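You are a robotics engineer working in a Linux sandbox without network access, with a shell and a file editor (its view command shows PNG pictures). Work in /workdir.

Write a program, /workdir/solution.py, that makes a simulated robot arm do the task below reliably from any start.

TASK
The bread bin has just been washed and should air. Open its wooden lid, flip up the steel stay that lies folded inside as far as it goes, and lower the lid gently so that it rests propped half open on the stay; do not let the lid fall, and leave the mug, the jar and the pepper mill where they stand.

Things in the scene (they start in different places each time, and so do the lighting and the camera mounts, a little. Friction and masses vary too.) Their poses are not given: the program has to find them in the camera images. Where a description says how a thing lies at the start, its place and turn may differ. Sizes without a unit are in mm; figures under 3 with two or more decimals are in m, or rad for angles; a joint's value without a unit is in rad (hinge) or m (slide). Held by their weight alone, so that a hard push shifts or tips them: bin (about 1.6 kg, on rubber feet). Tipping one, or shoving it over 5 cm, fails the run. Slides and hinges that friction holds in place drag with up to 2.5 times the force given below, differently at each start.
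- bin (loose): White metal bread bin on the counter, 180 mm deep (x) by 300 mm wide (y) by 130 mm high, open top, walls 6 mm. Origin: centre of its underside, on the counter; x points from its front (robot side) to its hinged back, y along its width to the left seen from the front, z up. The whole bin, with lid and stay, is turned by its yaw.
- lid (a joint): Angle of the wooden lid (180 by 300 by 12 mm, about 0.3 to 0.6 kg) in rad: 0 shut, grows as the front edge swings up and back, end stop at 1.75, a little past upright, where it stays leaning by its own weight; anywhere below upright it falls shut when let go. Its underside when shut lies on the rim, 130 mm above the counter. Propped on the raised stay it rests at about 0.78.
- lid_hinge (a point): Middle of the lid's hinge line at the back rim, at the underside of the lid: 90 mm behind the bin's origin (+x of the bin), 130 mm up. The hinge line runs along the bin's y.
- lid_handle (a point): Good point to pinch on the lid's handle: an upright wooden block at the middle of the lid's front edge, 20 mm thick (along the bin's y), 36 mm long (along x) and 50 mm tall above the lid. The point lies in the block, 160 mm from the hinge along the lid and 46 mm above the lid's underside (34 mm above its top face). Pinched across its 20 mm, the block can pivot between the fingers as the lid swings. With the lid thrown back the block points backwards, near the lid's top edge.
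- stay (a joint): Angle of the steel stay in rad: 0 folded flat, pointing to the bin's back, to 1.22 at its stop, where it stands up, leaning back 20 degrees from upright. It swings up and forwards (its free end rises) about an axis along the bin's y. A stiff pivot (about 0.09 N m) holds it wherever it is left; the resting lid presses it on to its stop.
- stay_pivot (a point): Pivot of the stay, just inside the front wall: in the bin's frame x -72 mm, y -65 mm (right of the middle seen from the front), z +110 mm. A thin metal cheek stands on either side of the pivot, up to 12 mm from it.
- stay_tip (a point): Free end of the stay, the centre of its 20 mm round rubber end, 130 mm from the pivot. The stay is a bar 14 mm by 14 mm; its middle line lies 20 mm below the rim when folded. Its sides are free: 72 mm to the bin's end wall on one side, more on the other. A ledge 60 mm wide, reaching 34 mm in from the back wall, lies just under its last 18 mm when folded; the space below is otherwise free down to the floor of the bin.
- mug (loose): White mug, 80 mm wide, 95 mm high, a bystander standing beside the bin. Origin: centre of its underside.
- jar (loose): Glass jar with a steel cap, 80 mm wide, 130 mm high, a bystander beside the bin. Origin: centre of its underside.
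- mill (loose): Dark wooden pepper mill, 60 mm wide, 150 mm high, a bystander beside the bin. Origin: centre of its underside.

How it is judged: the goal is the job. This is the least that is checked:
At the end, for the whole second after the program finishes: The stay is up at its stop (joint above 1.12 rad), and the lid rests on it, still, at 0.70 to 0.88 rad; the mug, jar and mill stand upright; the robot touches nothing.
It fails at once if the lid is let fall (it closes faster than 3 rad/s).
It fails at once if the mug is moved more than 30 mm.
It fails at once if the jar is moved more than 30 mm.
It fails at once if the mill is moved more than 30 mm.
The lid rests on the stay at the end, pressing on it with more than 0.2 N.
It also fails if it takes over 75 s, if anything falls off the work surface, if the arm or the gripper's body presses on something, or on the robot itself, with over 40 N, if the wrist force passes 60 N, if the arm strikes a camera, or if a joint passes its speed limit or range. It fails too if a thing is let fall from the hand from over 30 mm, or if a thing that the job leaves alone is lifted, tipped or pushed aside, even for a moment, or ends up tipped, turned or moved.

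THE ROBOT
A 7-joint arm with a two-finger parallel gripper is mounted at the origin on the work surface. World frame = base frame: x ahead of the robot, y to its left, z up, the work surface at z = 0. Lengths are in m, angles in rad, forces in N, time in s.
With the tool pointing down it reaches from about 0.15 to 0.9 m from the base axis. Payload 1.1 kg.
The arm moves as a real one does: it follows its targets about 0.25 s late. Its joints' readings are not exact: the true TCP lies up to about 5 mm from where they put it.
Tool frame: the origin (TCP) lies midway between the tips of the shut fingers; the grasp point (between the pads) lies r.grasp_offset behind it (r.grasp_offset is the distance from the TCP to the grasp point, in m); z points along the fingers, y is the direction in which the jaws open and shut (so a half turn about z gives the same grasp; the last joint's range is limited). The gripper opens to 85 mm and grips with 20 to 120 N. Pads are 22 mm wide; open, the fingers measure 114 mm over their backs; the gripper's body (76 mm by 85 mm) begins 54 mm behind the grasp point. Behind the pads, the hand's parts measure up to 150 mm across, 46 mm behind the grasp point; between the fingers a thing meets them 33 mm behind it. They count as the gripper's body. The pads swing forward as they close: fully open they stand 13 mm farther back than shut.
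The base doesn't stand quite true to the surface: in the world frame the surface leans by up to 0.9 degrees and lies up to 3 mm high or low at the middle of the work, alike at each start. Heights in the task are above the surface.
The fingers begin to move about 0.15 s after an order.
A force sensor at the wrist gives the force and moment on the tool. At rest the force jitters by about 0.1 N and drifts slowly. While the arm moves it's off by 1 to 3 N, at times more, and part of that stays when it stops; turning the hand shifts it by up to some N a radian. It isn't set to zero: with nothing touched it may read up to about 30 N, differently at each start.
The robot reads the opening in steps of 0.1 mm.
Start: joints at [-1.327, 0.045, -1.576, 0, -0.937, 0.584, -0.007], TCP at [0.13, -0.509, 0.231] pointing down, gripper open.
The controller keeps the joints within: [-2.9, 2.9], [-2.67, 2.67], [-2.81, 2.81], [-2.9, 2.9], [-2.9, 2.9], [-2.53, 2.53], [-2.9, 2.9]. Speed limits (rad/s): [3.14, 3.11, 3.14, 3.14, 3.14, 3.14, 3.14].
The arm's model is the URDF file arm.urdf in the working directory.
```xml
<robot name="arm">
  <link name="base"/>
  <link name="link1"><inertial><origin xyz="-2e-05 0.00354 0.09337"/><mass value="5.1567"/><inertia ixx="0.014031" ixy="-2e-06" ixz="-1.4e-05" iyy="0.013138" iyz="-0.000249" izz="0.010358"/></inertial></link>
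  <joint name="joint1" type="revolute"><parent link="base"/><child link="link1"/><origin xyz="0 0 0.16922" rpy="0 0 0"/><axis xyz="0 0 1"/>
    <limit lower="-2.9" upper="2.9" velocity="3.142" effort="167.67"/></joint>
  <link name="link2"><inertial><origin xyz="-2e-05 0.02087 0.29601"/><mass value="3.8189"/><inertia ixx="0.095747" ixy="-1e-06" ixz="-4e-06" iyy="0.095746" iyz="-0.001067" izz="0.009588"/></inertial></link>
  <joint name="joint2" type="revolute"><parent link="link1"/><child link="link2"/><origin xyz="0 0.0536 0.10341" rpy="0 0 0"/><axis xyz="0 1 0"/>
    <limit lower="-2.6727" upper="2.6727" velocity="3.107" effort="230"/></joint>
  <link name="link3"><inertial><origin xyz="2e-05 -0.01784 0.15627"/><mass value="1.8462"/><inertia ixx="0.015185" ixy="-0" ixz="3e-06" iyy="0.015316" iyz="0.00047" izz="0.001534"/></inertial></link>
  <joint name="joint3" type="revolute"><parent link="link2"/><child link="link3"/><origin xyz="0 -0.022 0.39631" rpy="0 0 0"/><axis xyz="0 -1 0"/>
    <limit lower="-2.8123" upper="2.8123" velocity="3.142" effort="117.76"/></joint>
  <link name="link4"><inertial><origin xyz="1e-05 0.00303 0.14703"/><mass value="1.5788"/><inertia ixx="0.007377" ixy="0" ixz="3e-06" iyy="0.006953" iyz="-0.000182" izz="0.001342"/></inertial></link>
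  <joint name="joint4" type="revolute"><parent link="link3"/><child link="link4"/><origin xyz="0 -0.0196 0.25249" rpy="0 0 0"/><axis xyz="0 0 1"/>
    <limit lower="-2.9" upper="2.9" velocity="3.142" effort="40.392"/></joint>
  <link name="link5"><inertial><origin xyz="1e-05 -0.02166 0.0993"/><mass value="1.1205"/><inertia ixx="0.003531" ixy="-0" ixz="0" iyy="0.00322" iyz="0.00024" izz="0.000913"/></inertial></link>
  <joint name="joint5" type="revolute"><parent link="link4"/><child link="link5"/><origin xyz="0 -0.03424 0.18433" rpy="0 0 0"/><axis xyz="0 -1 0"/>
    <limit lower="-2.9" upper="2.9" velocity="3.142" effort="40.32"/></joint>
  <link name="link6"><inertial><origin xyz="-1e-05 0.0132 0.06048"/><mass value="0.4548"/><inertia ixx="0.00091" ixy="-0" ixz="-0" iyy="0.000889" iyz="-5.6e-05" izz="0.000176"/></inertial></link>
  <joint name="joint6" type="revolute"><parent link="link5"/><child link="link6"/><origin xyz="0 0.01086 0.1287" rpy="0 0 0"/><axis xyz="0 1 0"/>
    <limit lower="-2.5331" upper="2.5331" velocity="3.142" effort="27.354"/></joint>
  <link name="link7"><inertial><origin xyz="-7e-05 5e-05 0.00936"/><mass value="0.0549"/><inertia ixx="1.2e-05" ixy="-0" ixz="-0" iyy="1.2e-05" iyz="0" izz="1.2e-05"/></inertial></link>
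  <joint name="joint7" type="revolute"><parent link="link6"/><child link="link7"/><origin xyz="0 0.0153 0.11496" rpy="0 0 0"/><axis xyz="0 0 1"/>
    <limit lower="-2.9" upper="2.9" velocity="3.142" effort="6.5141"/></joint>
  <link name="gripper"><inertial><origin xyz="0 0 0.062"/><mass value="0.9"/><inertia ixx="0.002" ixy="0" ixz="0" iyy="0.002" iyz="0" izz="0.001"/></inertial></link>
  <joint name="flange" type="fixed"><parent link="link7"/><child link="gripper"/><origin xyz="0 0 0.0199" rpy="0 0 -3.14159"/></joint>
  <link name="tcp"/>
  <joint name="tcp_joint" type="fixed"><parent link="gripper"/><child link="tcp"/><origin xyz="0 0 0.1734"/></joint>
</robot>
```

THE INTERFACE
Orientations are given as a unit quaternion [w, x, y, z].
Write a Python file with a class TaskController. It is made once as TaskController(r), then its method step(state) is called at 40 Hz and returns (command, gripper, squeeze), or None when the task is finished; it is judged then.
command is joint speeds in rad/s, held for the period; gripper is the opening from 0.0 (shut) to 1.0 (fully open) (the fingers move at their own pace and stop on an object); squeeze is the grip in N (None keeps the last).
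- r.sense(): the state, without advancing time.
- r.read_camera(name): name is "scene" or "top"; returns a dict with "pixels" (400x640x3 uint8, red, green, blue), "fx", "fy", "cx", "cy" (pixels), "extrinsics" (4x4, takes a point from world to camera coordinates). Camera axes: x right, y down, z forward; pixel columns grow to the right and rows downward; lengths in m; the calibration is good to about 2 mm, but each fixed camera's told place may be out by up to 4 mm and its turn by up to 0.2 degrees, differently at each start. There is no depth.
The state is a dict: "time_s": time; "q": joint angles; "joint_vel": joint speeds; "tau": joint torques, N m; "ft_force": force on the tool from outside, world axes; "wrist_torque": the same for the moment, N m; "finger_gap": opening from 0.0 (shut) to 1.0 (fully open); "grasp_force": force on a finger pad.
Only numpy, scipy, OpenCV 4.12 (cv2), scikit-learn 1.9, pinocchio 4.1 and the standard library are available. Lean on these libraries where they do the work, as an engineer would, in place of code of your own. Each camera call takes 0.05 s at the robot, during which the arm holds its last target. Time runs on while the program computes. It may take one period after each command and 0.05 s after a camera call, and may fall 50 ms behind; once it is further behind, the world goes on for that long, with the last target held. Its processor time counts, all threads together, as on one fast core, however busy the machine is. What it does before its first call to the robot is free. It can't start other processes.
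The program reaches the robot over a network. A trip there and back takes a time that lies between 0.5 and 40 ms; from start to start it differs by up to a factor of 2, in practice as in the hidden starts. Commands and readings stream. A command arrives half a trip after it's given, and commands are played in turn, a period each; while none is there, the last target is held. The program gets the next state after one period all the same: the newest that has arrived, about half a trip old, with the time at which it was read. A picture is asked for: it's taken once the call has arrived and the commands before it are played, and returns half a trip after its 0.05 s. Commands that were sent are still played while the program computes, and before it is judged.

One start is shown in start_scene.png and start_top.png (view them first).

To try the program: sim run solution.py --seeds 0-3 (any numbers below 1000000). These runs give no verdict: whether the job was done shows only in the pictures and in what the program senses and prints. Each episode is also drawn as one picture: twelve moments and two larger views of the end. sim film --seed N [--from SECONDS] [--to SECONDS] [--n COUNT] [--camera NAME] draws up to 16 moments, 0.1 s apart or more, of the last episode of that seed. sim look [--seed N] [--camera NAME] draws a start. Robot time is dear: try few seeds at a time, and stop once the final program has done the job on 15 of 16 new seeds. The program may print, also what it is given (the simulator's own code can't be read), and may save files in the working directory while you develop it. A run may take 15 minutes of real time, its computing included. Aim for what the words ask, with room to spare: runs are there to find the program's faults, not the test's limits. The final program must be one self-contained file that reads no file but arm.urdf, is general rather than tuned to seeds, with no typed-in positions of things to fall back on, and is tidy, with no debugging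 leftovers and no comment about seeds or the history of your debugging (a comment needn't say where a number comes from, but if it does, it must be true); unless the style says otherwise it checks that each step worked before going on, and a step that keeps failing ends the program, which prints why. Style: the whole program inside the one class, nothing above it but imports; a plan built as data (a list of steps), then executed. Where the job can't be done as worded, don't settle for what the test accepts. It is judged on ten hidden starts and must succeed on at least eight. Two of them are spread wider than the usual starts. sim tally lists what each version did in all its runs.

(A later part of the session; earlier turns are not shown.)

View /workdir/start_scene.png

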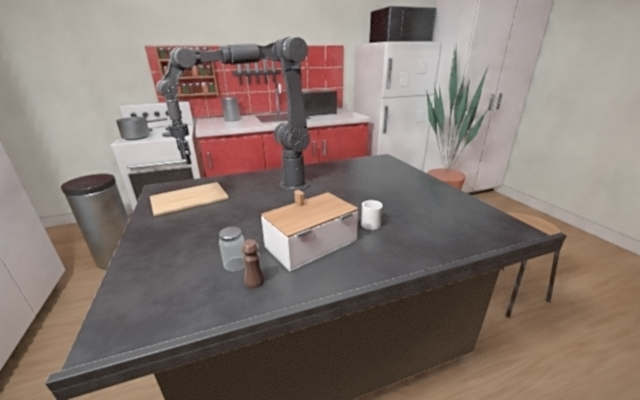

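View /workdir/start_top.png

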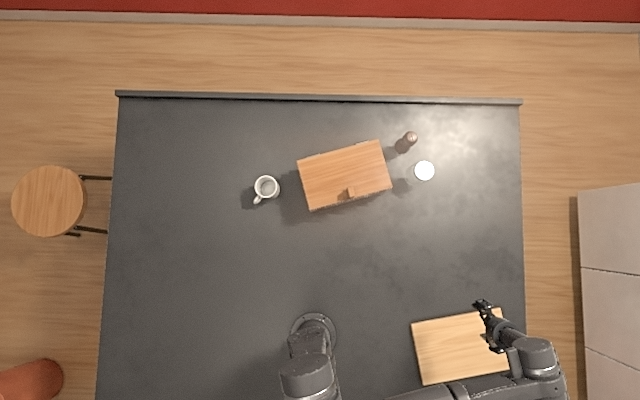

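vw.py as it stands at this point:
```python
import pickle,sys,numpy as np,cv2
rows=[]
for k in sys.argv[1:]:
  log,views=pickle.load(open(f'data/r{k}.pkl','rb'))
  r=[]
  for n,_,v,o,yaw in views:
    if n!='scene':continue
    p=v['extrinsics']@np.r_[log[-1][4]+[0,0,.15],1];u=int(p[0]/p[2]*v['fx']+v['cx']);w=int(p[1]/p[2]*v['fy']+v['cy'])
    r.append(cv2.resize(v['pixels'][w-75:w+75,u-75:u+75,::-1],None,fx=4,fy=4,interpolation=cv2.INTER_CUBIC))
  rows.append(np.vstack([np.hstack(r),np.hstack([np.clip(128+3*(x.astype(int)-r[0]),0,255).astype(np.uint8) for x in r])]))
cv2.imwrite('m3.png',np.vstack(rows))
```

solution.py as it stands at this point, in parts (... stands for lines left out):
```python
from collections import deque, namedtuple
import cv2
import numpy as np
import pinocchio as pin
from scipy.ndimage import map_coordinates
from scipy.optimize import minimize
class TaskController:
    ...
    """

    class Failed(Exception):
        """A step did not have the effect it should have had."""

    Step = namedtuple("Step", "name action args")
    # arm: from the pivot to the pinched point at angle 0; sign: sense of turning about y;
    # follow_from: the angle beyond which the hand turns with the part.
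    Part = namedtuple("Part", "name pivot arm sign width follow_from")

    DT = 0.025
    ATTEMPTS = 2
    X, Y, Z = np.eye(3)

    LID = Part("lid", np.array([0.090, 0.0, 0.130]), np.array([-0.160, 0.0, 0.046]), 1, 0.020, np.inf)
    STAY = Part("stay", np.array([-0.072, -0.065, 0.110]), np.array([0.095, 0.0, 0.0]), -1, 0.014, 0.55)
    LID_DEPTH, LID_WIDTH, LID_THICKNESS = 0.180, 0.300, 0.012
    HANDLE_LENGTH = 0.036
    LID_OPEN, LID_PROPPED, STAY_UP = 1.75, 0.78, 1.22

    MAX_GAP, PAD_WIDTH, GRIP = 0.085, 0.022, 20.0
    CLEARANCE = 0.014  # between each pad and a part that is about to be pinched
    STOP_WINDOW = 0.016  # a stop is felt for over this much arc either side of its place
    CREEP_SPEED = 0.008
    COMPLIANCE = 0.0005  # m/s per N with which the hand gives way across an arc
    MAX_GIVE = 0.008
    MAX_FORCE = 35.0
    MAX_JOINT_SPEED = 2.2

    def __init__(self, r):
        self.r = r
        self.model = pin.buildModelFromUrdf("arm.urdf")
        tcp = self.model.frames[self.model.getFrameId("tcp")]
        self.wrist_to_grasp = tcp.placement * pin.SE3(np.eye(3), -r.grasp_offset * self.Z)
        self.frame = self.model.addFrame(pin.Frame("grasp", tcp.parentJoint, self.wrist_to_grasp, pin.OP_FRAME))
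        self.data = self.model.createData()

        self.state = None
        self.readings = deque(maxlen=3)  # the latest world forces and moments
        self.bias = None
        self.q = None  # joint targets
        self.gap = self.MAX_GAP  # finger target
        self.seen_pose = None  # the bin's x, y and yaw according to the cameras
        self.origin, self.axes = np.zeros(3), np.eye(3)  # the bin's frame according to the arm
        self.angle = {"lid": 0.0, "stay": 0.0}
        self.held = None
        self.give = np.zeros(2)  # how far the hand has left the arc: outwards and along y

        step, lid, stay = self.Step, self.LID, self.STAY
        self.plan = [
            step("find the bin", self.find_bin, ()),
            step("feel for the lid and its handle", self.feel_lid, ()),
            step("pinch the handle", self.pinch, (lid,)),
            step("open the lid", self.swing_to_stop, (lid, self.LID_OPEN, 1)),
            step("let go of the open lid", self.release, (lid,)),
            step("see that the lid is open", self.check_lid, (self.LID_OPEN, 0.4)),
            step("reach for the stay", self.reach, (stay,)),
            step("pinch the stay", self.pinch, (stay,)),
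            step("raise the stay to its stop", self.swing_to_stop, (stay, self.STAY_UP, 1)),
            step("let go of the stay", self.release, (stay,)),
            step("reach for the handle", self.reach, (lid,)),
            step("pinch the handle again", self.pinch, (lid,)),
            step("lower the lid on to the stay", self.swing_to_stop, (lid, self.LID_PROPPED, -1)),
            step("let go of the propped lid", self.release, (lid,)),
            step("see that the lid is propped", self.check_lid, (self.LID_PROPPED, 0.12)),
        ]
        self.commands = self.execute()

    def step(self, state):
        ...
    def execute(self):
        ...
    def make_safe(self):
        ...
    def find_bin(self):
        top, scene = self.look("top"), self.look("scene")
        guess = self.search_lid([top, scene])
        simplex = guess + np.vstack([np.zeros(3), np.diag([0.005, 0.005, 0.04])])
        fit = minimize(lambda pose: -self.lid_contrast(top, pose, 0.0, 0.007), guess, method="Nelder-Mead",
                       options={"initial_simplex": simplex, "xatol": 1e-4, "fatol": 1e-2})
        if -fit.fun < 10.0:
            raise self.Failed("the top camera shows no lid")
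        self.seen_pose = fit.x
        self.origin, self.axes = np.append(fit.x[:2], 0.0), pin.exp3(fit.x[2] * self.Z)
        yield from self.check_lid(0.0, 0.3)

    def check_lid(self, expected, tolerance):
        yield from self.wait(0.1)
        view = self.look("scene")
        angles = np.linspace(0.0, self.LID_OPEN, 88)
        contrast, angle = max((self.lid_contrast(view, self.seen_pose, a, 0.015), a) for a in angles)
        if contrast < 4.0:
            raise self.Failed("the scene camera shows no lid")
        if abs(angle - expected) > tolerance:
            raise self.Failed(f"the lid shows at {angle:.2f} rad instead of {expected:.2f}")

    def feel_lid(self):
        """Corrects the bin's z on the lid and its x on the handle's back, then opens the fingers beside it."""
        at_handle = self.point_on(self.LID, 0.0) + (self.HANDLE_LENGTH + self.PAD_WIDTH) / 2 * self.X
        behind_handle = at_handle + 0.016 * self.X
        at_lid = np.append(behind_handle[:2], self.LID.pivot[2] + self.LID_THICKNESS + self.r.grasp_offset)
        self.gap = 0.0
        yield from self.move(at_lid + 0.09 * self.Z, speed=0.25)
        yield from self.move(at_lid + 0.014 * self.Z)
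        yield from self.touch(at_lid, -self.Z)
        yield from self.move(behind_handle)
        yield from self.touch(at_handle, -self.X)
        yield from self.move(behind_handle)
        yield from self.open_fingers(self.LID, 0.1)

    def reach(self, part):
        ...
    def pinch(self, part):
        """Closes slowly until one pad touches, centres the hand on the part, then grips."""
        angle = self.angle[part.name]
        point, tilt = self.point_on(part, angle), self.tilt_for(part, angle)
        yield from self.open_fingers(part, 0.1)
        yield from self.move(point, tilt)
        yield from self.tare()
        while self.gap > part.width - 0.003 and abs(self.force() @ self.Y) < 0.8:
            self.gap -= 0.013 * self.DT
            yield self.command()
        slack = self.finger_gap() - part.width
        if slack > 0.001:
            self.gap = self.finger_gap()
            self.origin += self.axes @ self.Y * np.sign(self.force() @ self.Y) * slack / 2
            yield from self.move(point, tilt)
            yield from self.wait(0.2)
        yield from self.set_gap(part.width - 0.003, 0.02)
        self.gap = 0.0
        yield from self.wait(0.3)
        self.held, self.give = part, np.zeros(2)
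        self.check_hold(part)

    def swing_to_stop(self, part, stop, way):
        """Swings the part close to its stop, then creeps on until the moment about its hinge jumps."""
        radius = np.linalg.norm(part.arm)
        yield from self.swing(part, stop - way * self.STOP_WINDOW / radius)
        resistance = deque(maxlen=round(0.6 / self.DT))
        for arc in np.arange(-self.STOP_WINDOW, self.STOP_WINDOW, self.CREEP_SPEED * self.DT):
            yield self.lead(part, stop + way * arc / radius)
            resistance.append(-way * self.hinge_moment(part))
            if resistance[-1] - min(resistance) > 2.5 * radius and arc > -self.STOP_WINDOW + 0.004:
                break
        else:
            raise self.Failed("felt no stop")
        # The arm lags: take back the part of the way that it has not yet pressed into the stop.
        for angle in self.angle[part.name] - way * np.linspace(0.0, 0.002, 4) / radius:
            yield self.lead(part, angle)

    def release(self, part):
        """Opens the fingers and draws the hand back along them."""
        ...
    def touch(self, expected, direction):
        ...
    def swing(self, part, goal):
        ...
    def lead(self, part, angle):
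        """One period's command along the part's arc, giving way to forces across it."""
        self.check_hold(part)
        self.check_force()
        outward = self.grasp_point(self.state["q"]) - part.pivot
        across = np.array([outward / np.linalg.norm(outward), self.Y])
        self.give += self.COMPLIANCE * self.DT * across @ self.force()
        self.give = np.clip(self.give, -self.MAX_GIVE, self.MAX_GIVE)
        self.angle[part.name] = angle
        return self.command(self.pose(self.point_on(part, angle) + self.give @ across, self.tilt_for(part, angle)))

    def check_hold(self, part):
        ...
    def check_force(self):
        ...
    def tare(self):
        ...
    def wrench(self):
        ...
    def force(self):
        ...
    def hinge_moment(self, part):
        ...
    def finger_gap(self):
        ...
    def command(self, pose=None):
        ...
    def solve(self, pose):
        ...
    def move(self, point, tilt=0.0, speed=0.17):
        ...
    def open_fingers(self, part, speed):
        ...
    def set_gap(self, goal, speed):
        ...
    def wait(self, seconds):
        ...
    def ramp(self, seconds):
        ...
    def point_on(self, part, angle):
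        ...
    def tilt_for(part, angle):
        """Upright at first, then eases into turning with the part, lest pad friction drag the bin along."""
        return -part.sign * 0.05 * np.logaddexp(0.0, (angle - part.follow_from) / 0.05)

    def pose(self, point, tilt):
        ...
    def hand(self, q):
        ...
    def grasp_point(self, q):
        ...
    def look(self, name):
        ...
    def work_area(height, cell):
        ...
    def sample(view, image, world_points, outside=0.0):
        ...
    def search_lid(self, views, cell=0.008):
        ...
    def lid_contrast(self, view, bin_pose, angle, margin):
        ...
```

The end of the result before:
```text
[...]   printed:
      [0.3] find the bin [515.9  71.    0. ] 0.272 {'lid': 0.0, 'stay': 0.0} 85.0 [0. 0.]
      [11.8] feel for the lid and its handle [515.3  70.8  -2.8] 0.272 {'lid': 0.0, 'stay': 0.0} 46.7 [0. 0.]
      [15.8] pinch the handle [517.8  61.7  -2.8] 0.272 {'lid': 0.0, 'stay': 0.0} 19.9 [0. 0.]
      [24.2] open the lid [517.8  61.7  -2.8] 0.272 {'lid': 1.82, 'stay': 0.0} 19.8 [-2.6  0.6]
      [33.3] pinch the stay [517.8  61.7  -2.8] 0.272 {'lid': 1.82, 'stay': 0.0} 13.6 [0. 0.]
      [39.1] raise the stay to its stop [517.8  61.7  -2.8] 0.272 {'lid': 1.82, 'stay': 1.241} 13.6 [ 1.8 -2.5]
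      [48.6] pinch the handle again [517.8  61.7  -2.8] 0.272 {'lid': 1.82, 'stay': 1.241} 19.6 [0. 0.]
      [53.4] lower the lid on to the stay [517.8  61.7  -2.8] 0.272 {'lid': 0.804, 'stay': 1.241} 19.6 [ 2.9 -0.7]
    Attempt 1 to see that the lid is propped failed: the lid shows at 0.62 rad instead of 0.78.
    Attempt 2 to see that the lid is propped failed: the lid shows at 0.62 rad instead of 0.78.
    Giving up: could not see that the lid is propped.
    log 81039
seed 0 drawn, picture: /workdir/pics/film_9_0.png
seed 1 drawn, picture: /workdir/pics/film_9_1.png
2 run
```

```bash
cd /workdir; python3 pl.py 81039 12 56; cp m.png m1.png; python3 pl.py 59815 12 56; cp m.png m2.png; python3 vw.py 81039
```

View /workdir/m1.png

View /workdir/m2.png

View /workdir/m3.png

```text
Traceback (most recent call last):
  File "/workdir/pl.py", line 5, in <module>
    t=np.array([l[1]['time_s'] for l in log]);Rz=c.turn(c.Z,-log[-1][5]);o=log[-1][4]
                                                 ^^^^^^
AttributeError: 'TaskController' object has no attribute 'turn'
Traceback (most recent call last):
  File "/workdir/pl.py", line 5, in <module>
    t=np.array([l[1]['time_s'] for l in log]);Rz=c.turn(c.Z,-log[-1][5]);o=log[-1][4]
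                                                 ^^^^^^
AttributeError: 'TaskController' object has no attribute 'turn'
```

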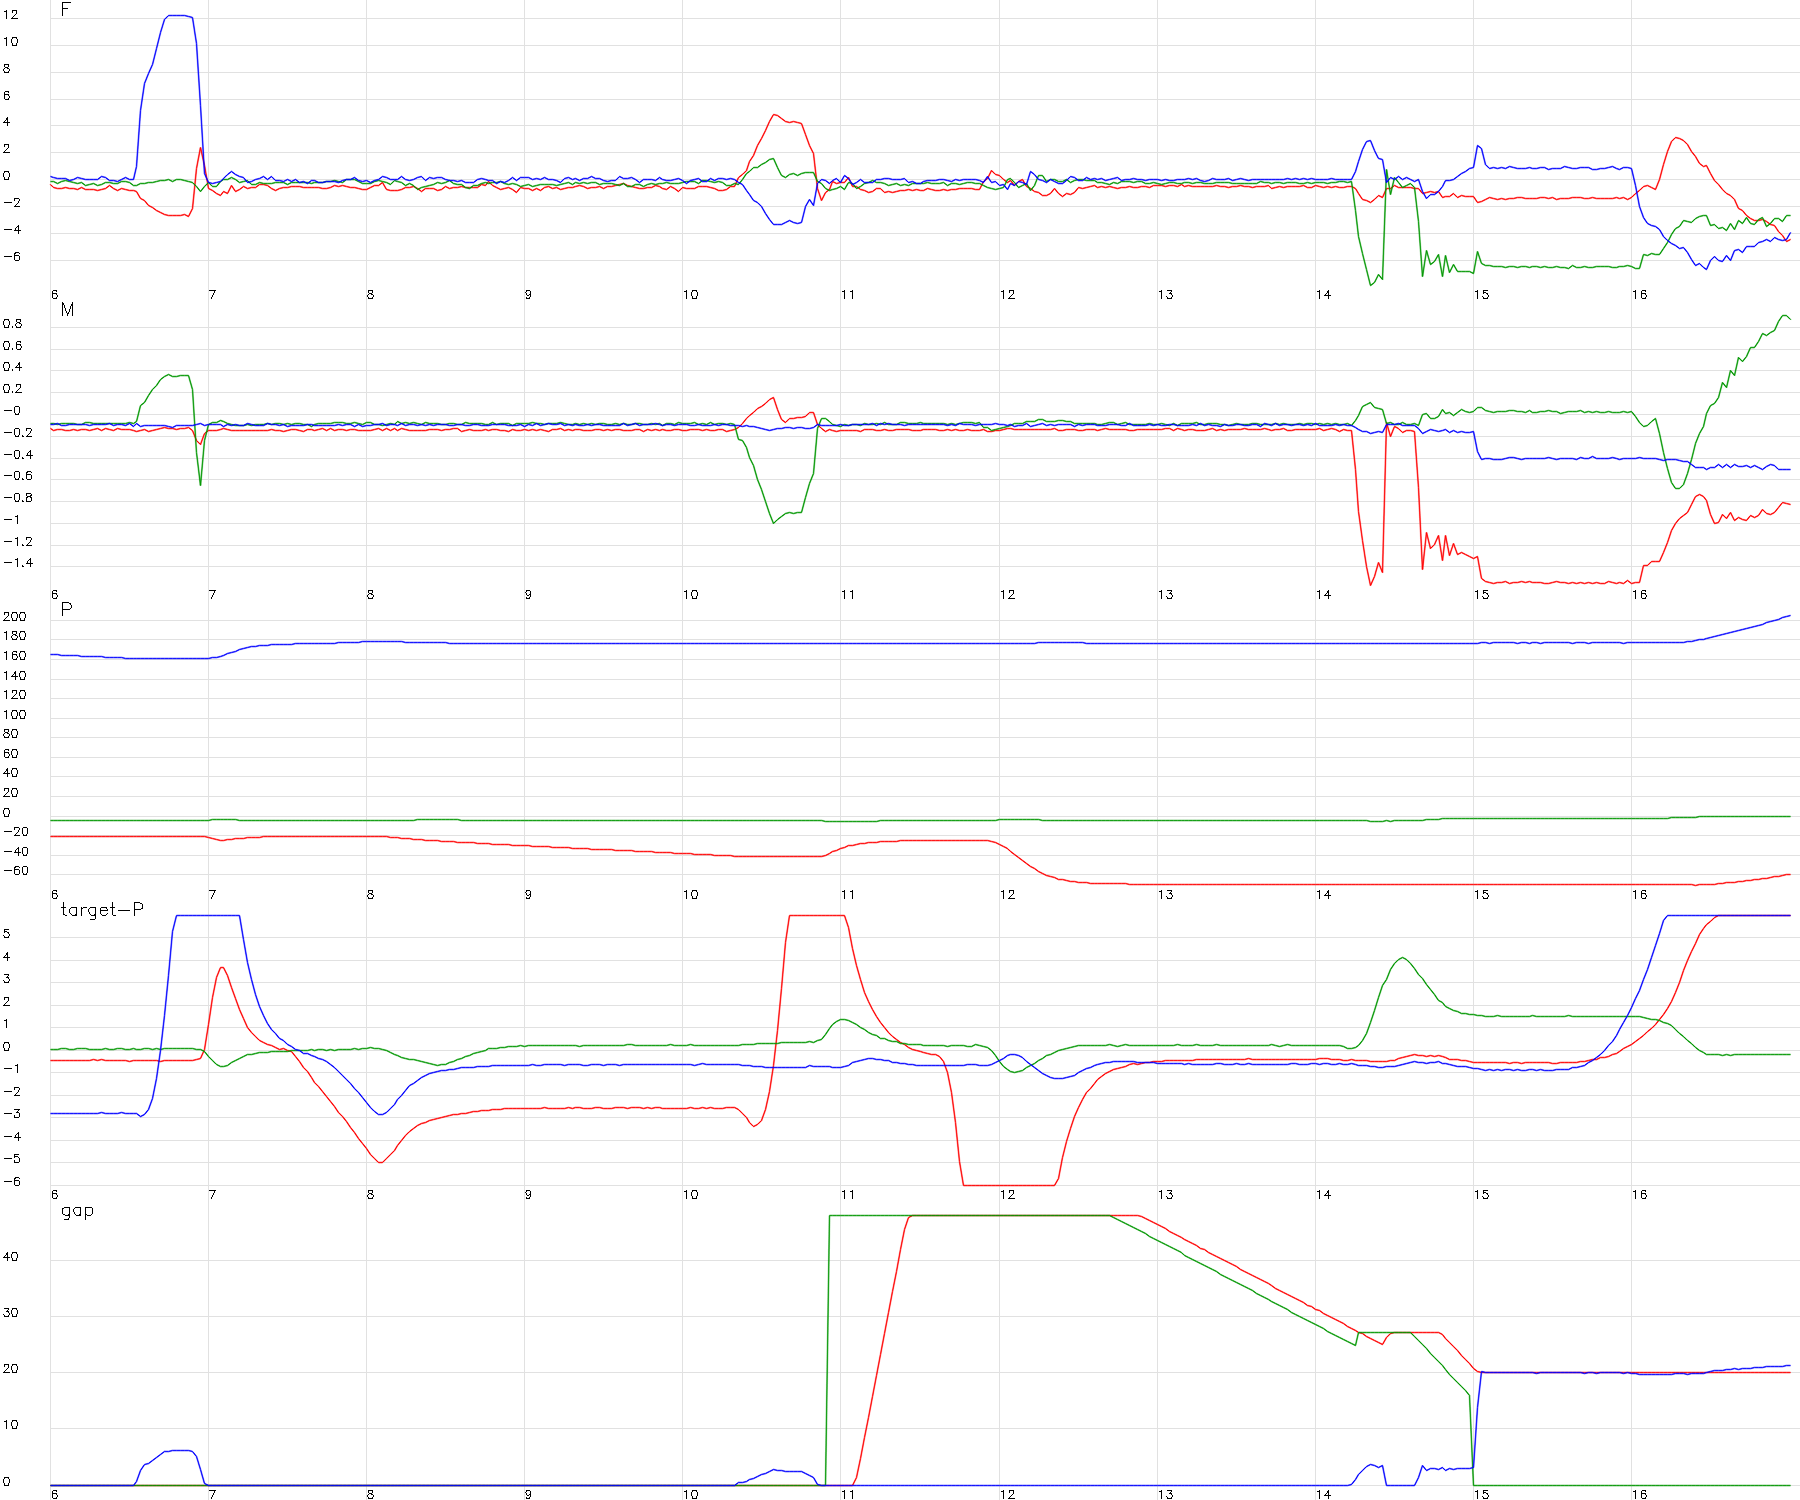

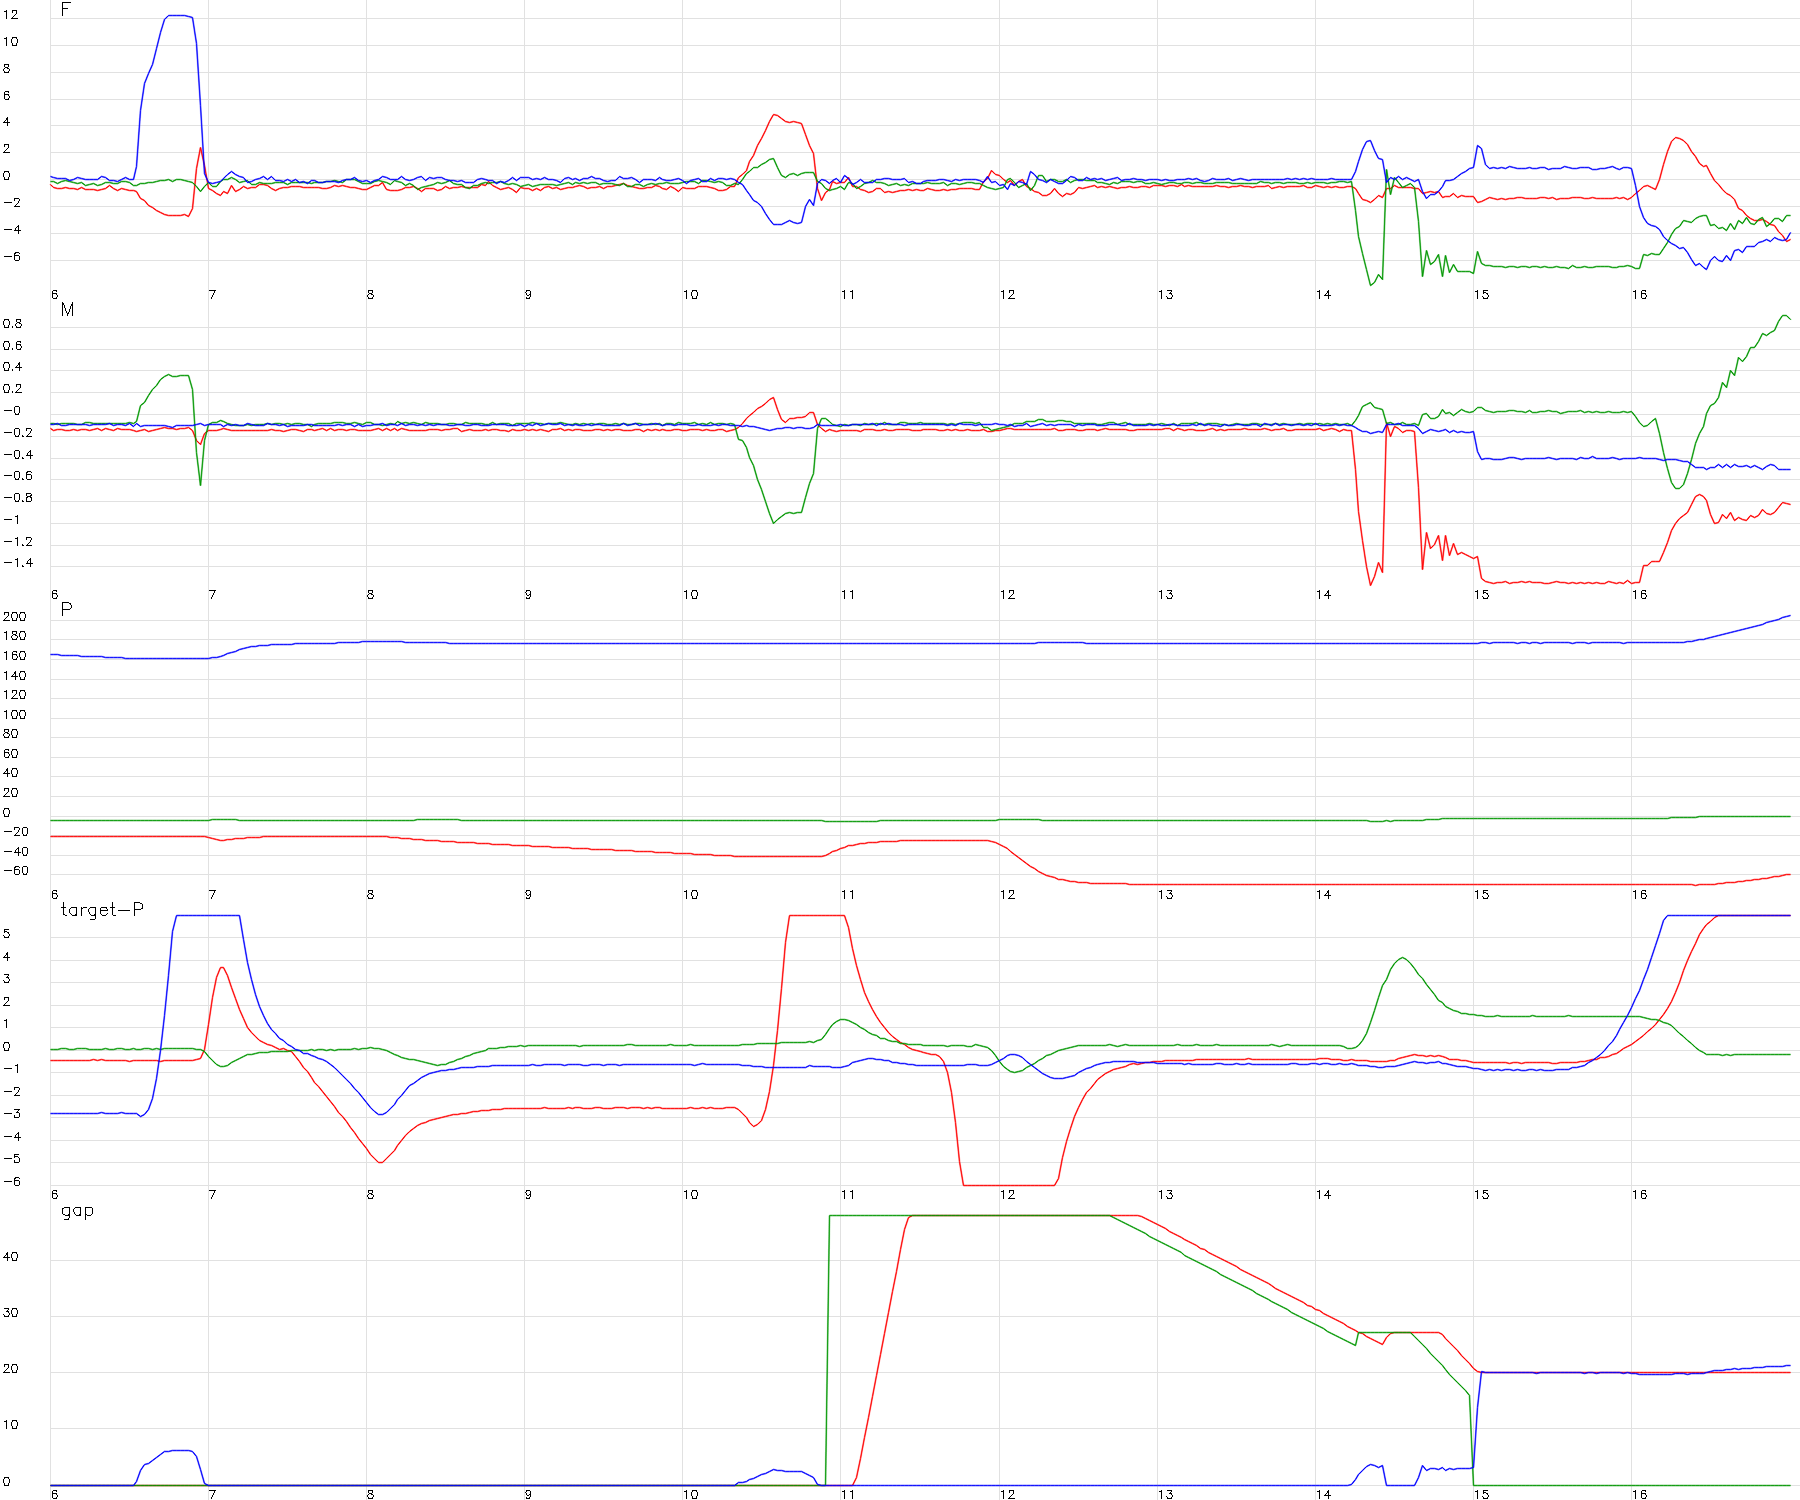

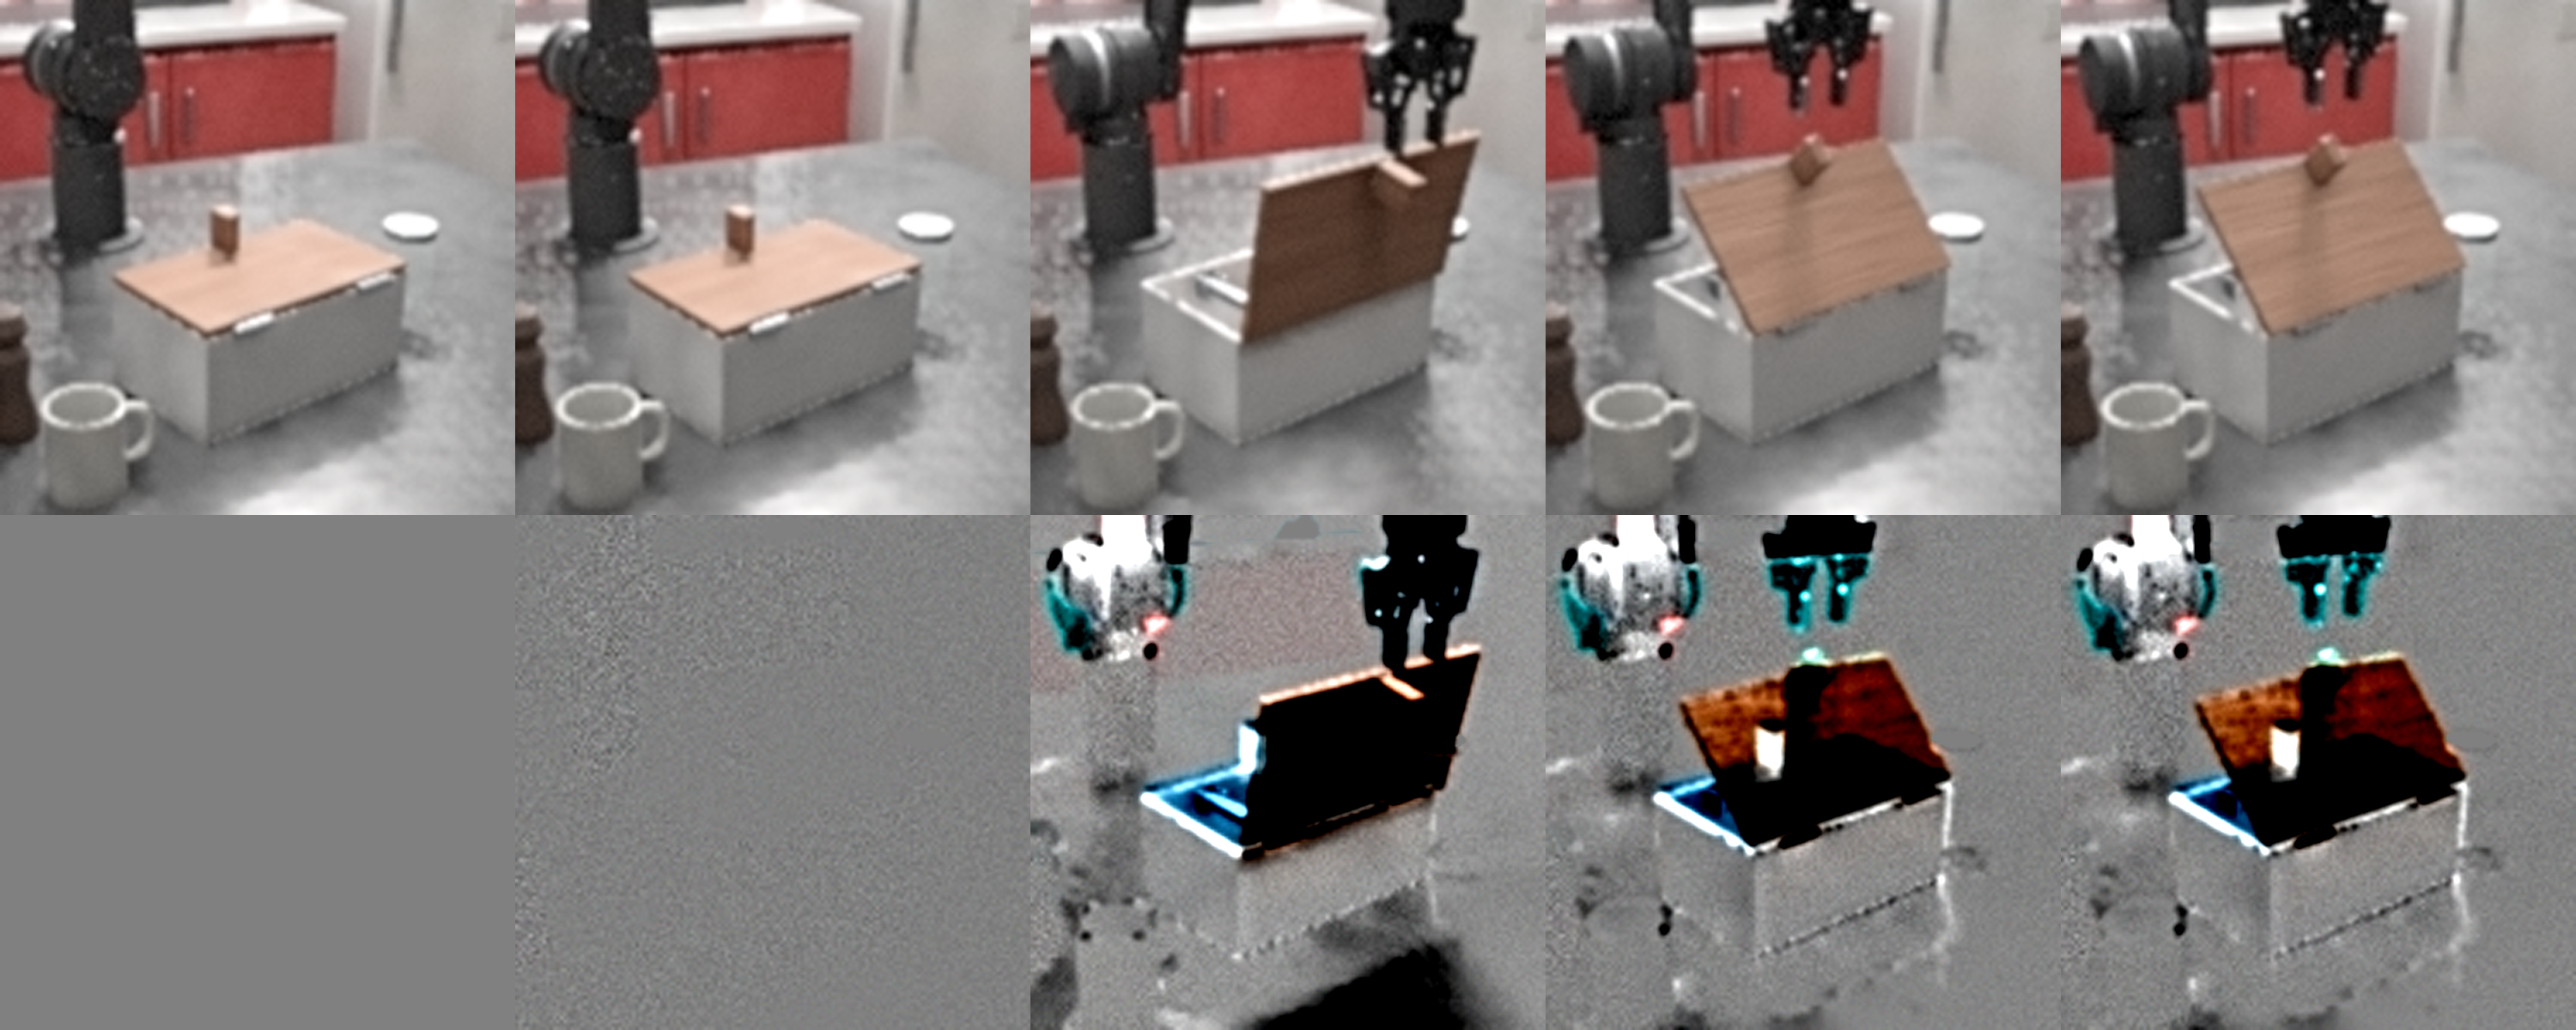

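```bash
cd /workdir; sed -i 's/c.turn(c.Z,-log\[-1\]\[5\])/__import__("pinocchio").exp3(-c.Z*log[-1][5])/' pl.py; python3 pl.py 81039 12 56; cat > ta.py <<'E'
import pickle,sys,numpy as np
from scipy.optimize import minimize
from solution import TaskController as T
np.set_printoptions(precision=3,suppress=True)
class R:
    grasp_offset=.0187
    def read_camera(s,n): return cur
for k in sys.argv[1:]:
  log,views=pickle.load(open(f'data/r{k}.pkl','rb'));c=T(R());pose=np.r_[views[2][3][:2],views[2][4]]
  for i,(n,st,cur,_,_) in enumerate(views[2:]):
    v=c.look(n);A=np.linspace(-.1,1.9,201)
    if i==0:
      f=minimize(lambda d:-c.lid_contrast({**v,'cx':v['cx']+d[0],'cy':v['cy']+d[1]},pose,0,.01),[0,0],method='Nelder-Mead',options={'initial_simplex':[[0,0],[1,0],[0,1]]});d=f.x
    v2={**v,'cx':v['cx']+d[0],'cy':v['cy']+d[1]}
    print(k,st,d,[np.array(max((c.lid_contrast(w,pose,a,m),a) for a in A)) for w in(v,v2) for m in(.015,.007)])
E
python3 ta.py 81039 59815
```

View /workdir/m.png

```text
81039 find the bin [-2.078  0.925] [array([28.922, -0.04 ]), array([15.107, -0.05 ]), array([31.235,  0.   ]), array([16.989,  0.   ])]
81039 see that the lid is open [-2.078  0.925] [array([24.002,  1.77 ]), array([13.284,  1.74 ]), array([27.847,  1.79 ]), array([16.291,  1.79 ])]
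81039 see that the lid is propped [-2.078  0.925] [array([32.216,  0.63 ]), array([22.349,  0.64 ]), array([34.888,  0.74 ]), array([21.288,  0.68 ])]
81039 see that the lid is propped [-2.078  0.925] [array([32.853,  0.62 ]), array([22.695,  0.64 ]), array([35.482,  0.73 ]), array([21.823,  0.68 ])]
59815 find the bin [-1.316 -2.942] [array([36.691,  0.06 ]), array([21.842,  0.07 ]), array([42.786, -0.01 ]), array([26.24,  0.01])]
59815 see that the lid is open [-1.316 -2.942] [array([31.778,  1.64 ]), array([21.999,  1.65 ]), array([32.339,  1.77 ]), array([22.599,  1.76 ])]
59815 see that the lid is propped [-1.316 -2.942] [array([31.447,  0.78 ]), array([16.721,  0.77 ]), array([37.238,  0.69 ]), array([27.188,  0.65 ])]
```

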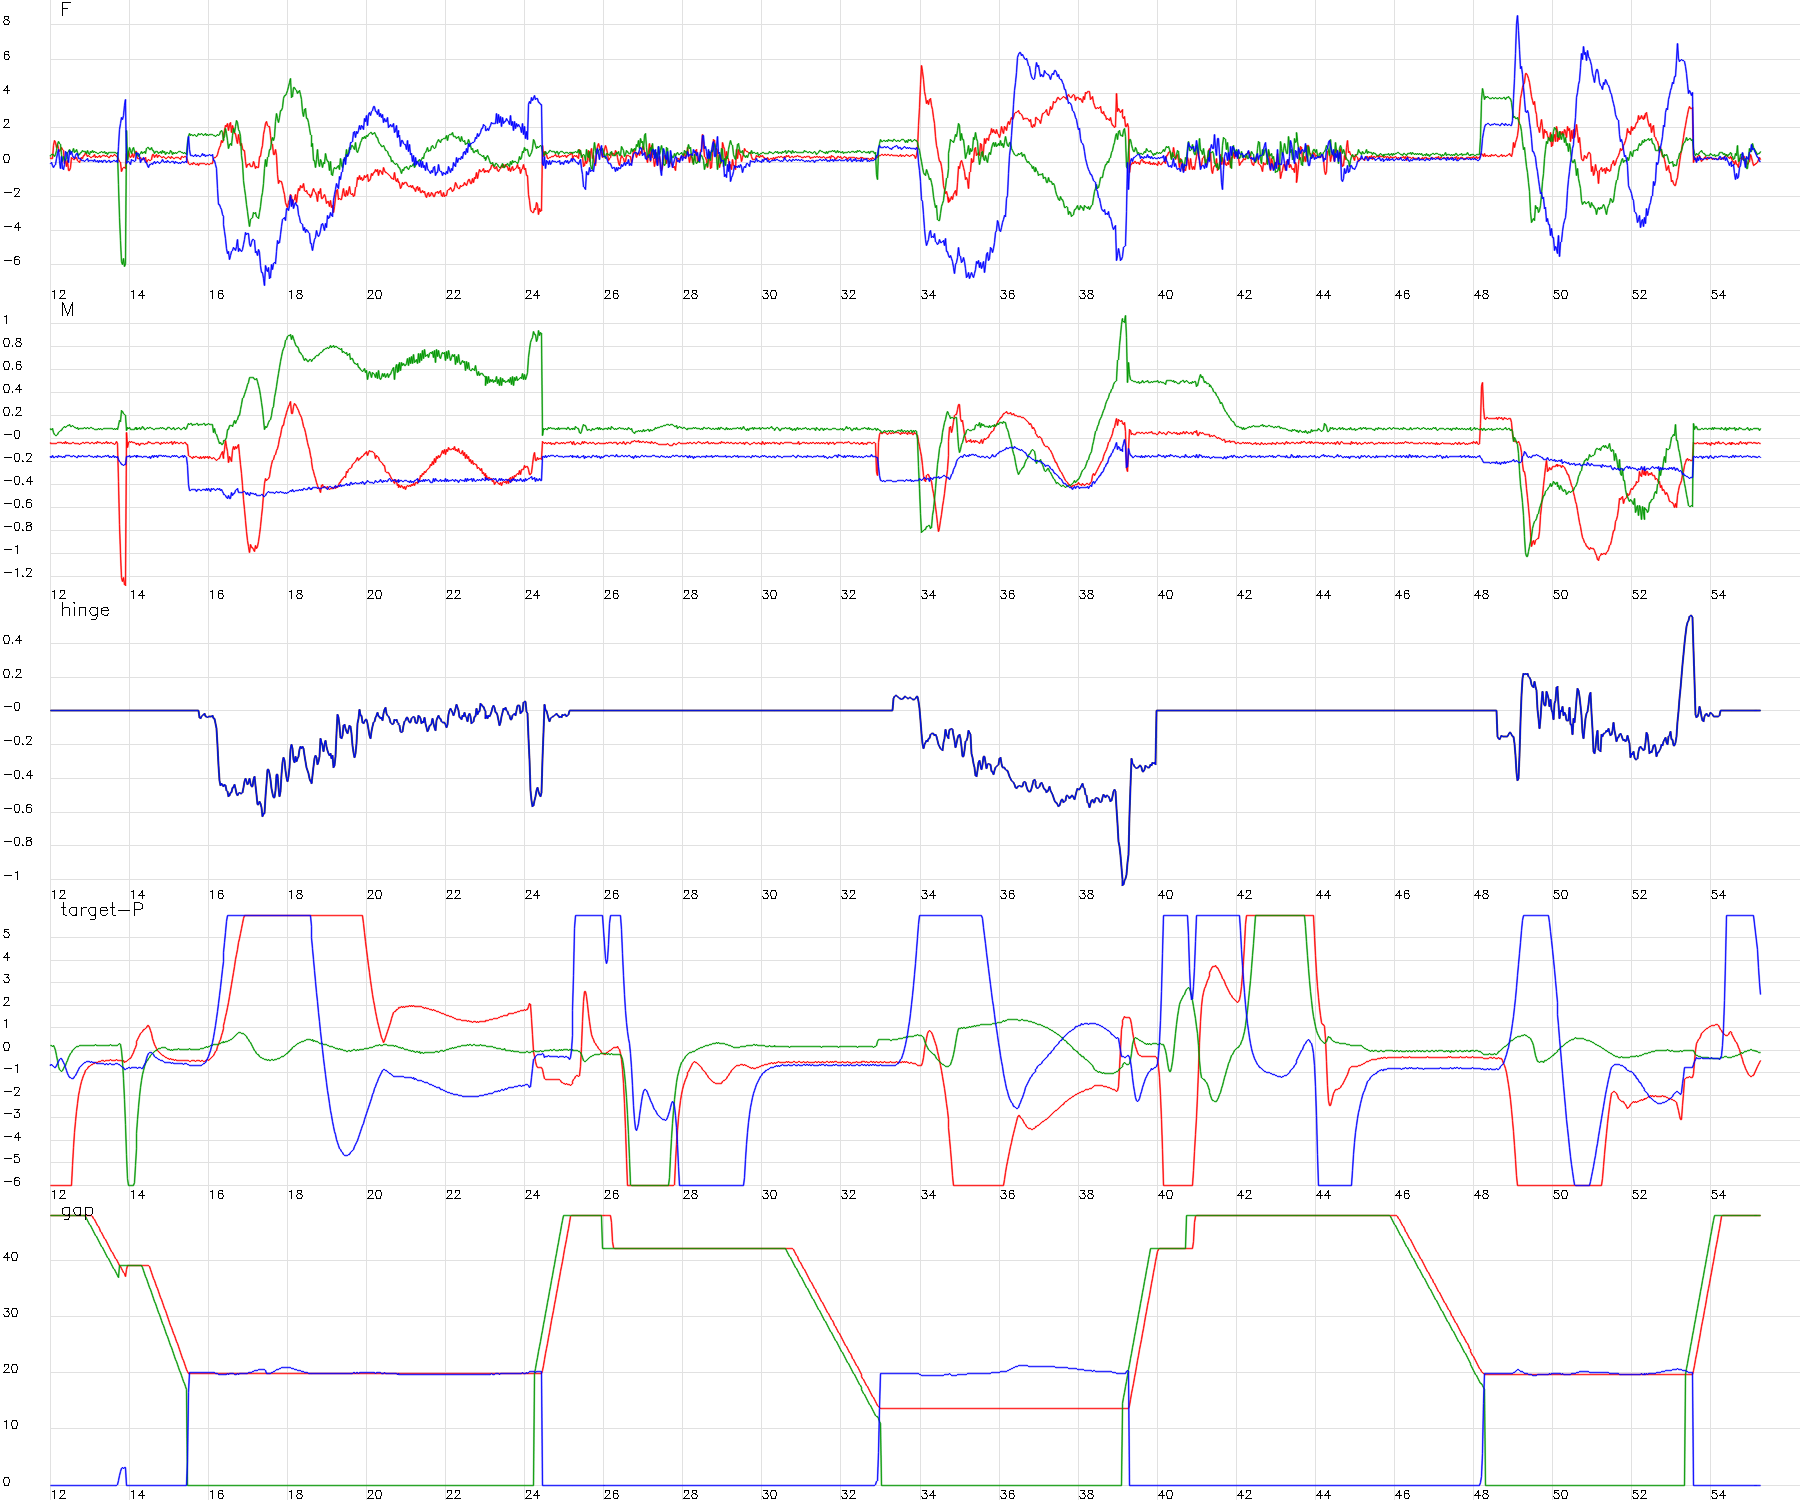

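```bash
cd /workdir; python3 - <<'E'
s=open('solution.py').read()
def R(a,b):
    global s
    assert s.count(a)==1,a
    s=s.replace(a,b)
R("# follow_from: the angle beyond which the hand turns with the part.","# upright_at: the angle that parts the stretch where the hand turns with it from the one where it pivots.")
R("width follow_from","width upright_at")
R("[-0.160, 0.0, 0.046]), 1, 0.020, np.inf)","[-0.160, 0.0, 0.042]), 1, 0.020, 0.5)")
R('''"""Upright at first, then eases into turning with the part, lest pad friction drag the bin along."""
        return -part.sign * 0.05 * np.logaddexp(0.0, (angle - part.follow_from) / 0.05)''',
'''"""The hand is upright, but turns with the part where pivoting would do harm.

        The low lid's weight would work the handle out of the pads, and pad friction
        on the high stay would drag the bin along.
        """
        blend = 0.05
        return blend * np.logaddexp(0.0, part.sign * (part.upright_at - angle) / blend)''')
R("CLEARANCE = 0.014","CLEARANCE = 0.018")
R("self.gap -= 0.013","self.gap -= 0.014")
R("    STOP_WINDOW = 0.016  # a stop is felt for over this much arc either side of its place\n","    BEFORE_STOP, BEYOND_STOP = 0.015, 0.022  # the stretch of arc over which a stop is felt for\n")
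R("stop - way * self.STOP_WINDOW","stop - way * self.BEFORE_STOP")
R("-self.STOP_WINDOW, self.STOP_WINDOW","-self.BEFORE_STOP, self.BEYOND_STOP")
R("""            if resistance[-1] - min(resistance) > 2.5 * radius and arc > -self.STOP_WINDOW + 0.004:
""","""            if len(resistance) == resistance.maxlen and resistance[-1] > np.percentile(resistance, 20) + 0.27:
""")
R("""            yield self.lead(part, angle)

""","""            yield self.lead(part, angle)
        self.angle[part.name] = stop

""")
R("COMPLIANCE = 0.0005 ","COMPLIANCE = 0.0003 ")
R("""        self.give += self.COMPLIANCE * self.DT * across @ self.force()
""","""        load = across @ self.force()
        self.give += self.COMPLIANCE * self.DT * (load - np.clip(load, -1.0, 1.0))
""")
R("(self.LID_PROPPED, 0.12)","(self.LID_PROPPED,)");R("(self.LID_OPEN, 0.4)","(self.LID_OPEN,)");R("check_lid(0.0, 0.3)","check_lid(0.0)")
R("expected, tolerance):\n",'expected):\n        """A coarse look that tells shut, propped and open apart."""\n');R("> tolerance","> 0.35")
R("then opens the fingers beside it","then straddles the handle")
R("        yield from self.open_fingers(self.LID, 0.1)\n","        yield from self.open_fingers(self.LID, 0.1)\n        yield from self.move(self.point_on(self.LID, 0.0))\n")
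open('solution.py','w').write(s)
s=open('wrap.txt').read()
s=s.replace("    def look(","    def lead(s,p,a):\n        s.la=round(float(a),3); return super().lead(p,a)\n    def look(").replace("{k:round(float(v),3) for k,v in s.angle.items()}","s.la").replace("s.cur=''","s.cur=''; s.la=0")
open('wrap.txt','w').write(s)
E
cat solution.py wrap.txt > dev.py; sim run dev.py --seeds 2-4
```

```text
seed 2: ran (61.63 s, 0.07 s of it while the program computed)
  peaks (forces smoothed over 0.04 s; joint_speed as a share of its limit): {'wrist_N': 15.21, 'joint_speed': 0.46}
  printed:
      [0.3] find the bin [503.1  35.4   0. ] 0.108 0 85.0 [0. 0.]
      [12.8] feel for the lid and its handle [498.1  34.8  -2.4] 0.108 0 56.0 [0. 0.]
      [18.0] pinch the handle [498.3  32.6  -2.4] 0.108 0 20.0 [0. 0.]
      [26.1] open the lid [498.3  32.6  -2.4] 0.108 1.809 19.8 [-1.4 -0.4]
      [36.4] pinch the stay [498.4  31.7  -2.4] 0.108 1.809 13.7 [0. 0.]
      [42.0] raise the stay to its stop [498.4  31.7  -2.4] 0.108 1.241 13.6 [0.8 0.7]
      [52.6] pinch the handle again [498.4  32.3  -2.4] 0.108 1.241 19.9 [0. 0.]
      [58.3] lower the lid on to the stay [498.4  32.3  -2.4] 0.108 0.744 19.9 [3.3 0.6]
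    The lid rests on the raised stay.
    log 93994
seed 3: ran (60.0 s, 0.06 s of it while the program computed)
  peaks (forces smoothed over 0.04 s; joint_speed as a share of its limit): {'wrist_N': 12.17, 'joint_speed': 0.51}
  printed:
      [0.3] find the bin [ 552.9 -137.7    0. ] -0.405 0 85.0 [0. 0.]
      [11.7] feel for the lid and its handle [ 552.1 -137.3   -1.4] -0.405 0 56.0 [0. 0.]
      [17.0] pinch the handle [ 551.7 -138.2   -1.4] -0.405 0 19.9 [0. 0.]
      [24.9] open the lid [ 551.7 -138.2   -1.4] -0.405 1.796 19.8 [-0.9  1.3]
      [35.1] pinch the stay [ 551.1 -139.5   -1.4] -0.405 1.796 13.7 [0. 0.]
      [40.5] raise the stay to its stop [ 551.1 -139.5   -1.4] -0.405 1.224 13.7 [-1.3  0.5]
      [51.1] pinch the handle again [ 551.6 -138.4   -1.4] -0.405 1.224 19.9 [0. 0.]
      [56.7] lower the lid on to the stay [ 551.6 -138.4   -1.4] -0.405 0.747 19.9 [ 2.8 -0.2]
    The lid rests on the raised stay.
    log 63249
seed 4: ran (60.34 s, 0.07 s of it while the program computed)
  peaks (forces smoothed over 0.04 s; joint_speed as a share of its limit): {'wrist_N': 11.52, 'joint_speed': 0.41}
  printed:
      [0.3] find the bin [636.9  41.2   0. ] -0.547 0 85.0 [0. 0.]
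      [12.1] feel for the lid and its handle [641.   38.7  -3.6] -0.547 0 56.0 [0. 0.]
      [17.3] pinch the handle [640.3  37.4  -3.6] -0.547 0 19.8 [0. 0.]
      [25.2] open the lid [640.3  37.4  -3.6] -0.547 1.798 19.8 [-1.2  1. ]
      [35.4] pinch the stay [639.2  35.6  -3.6] -0.547 1.798 13.6 [0. 0.]
      [40.9] raise the stay to its stop [639.2  35.6  -3.6] -0.547 1.228 13.6 [-0.3  0.3]
      [51.4] pinch the handle again [640.   37.   -3.6] -0.547 1.228 19.9 [0. 0.]
      [57.1] lower the lid on to the stay [640.   37.   -3.6] -0.547 0.747 19.8 [ 0.9 -0.8]
    The lid rests on the raised stay.
    log 86471
seed 2 drawn, picture: /workdir/pics/film_12_2.png
seed 3 drawn, picture: /workdir/pics/film_12_3.png
seed 4 drawn, picture: /workdir/pics/film_12_4.png
3 run
```

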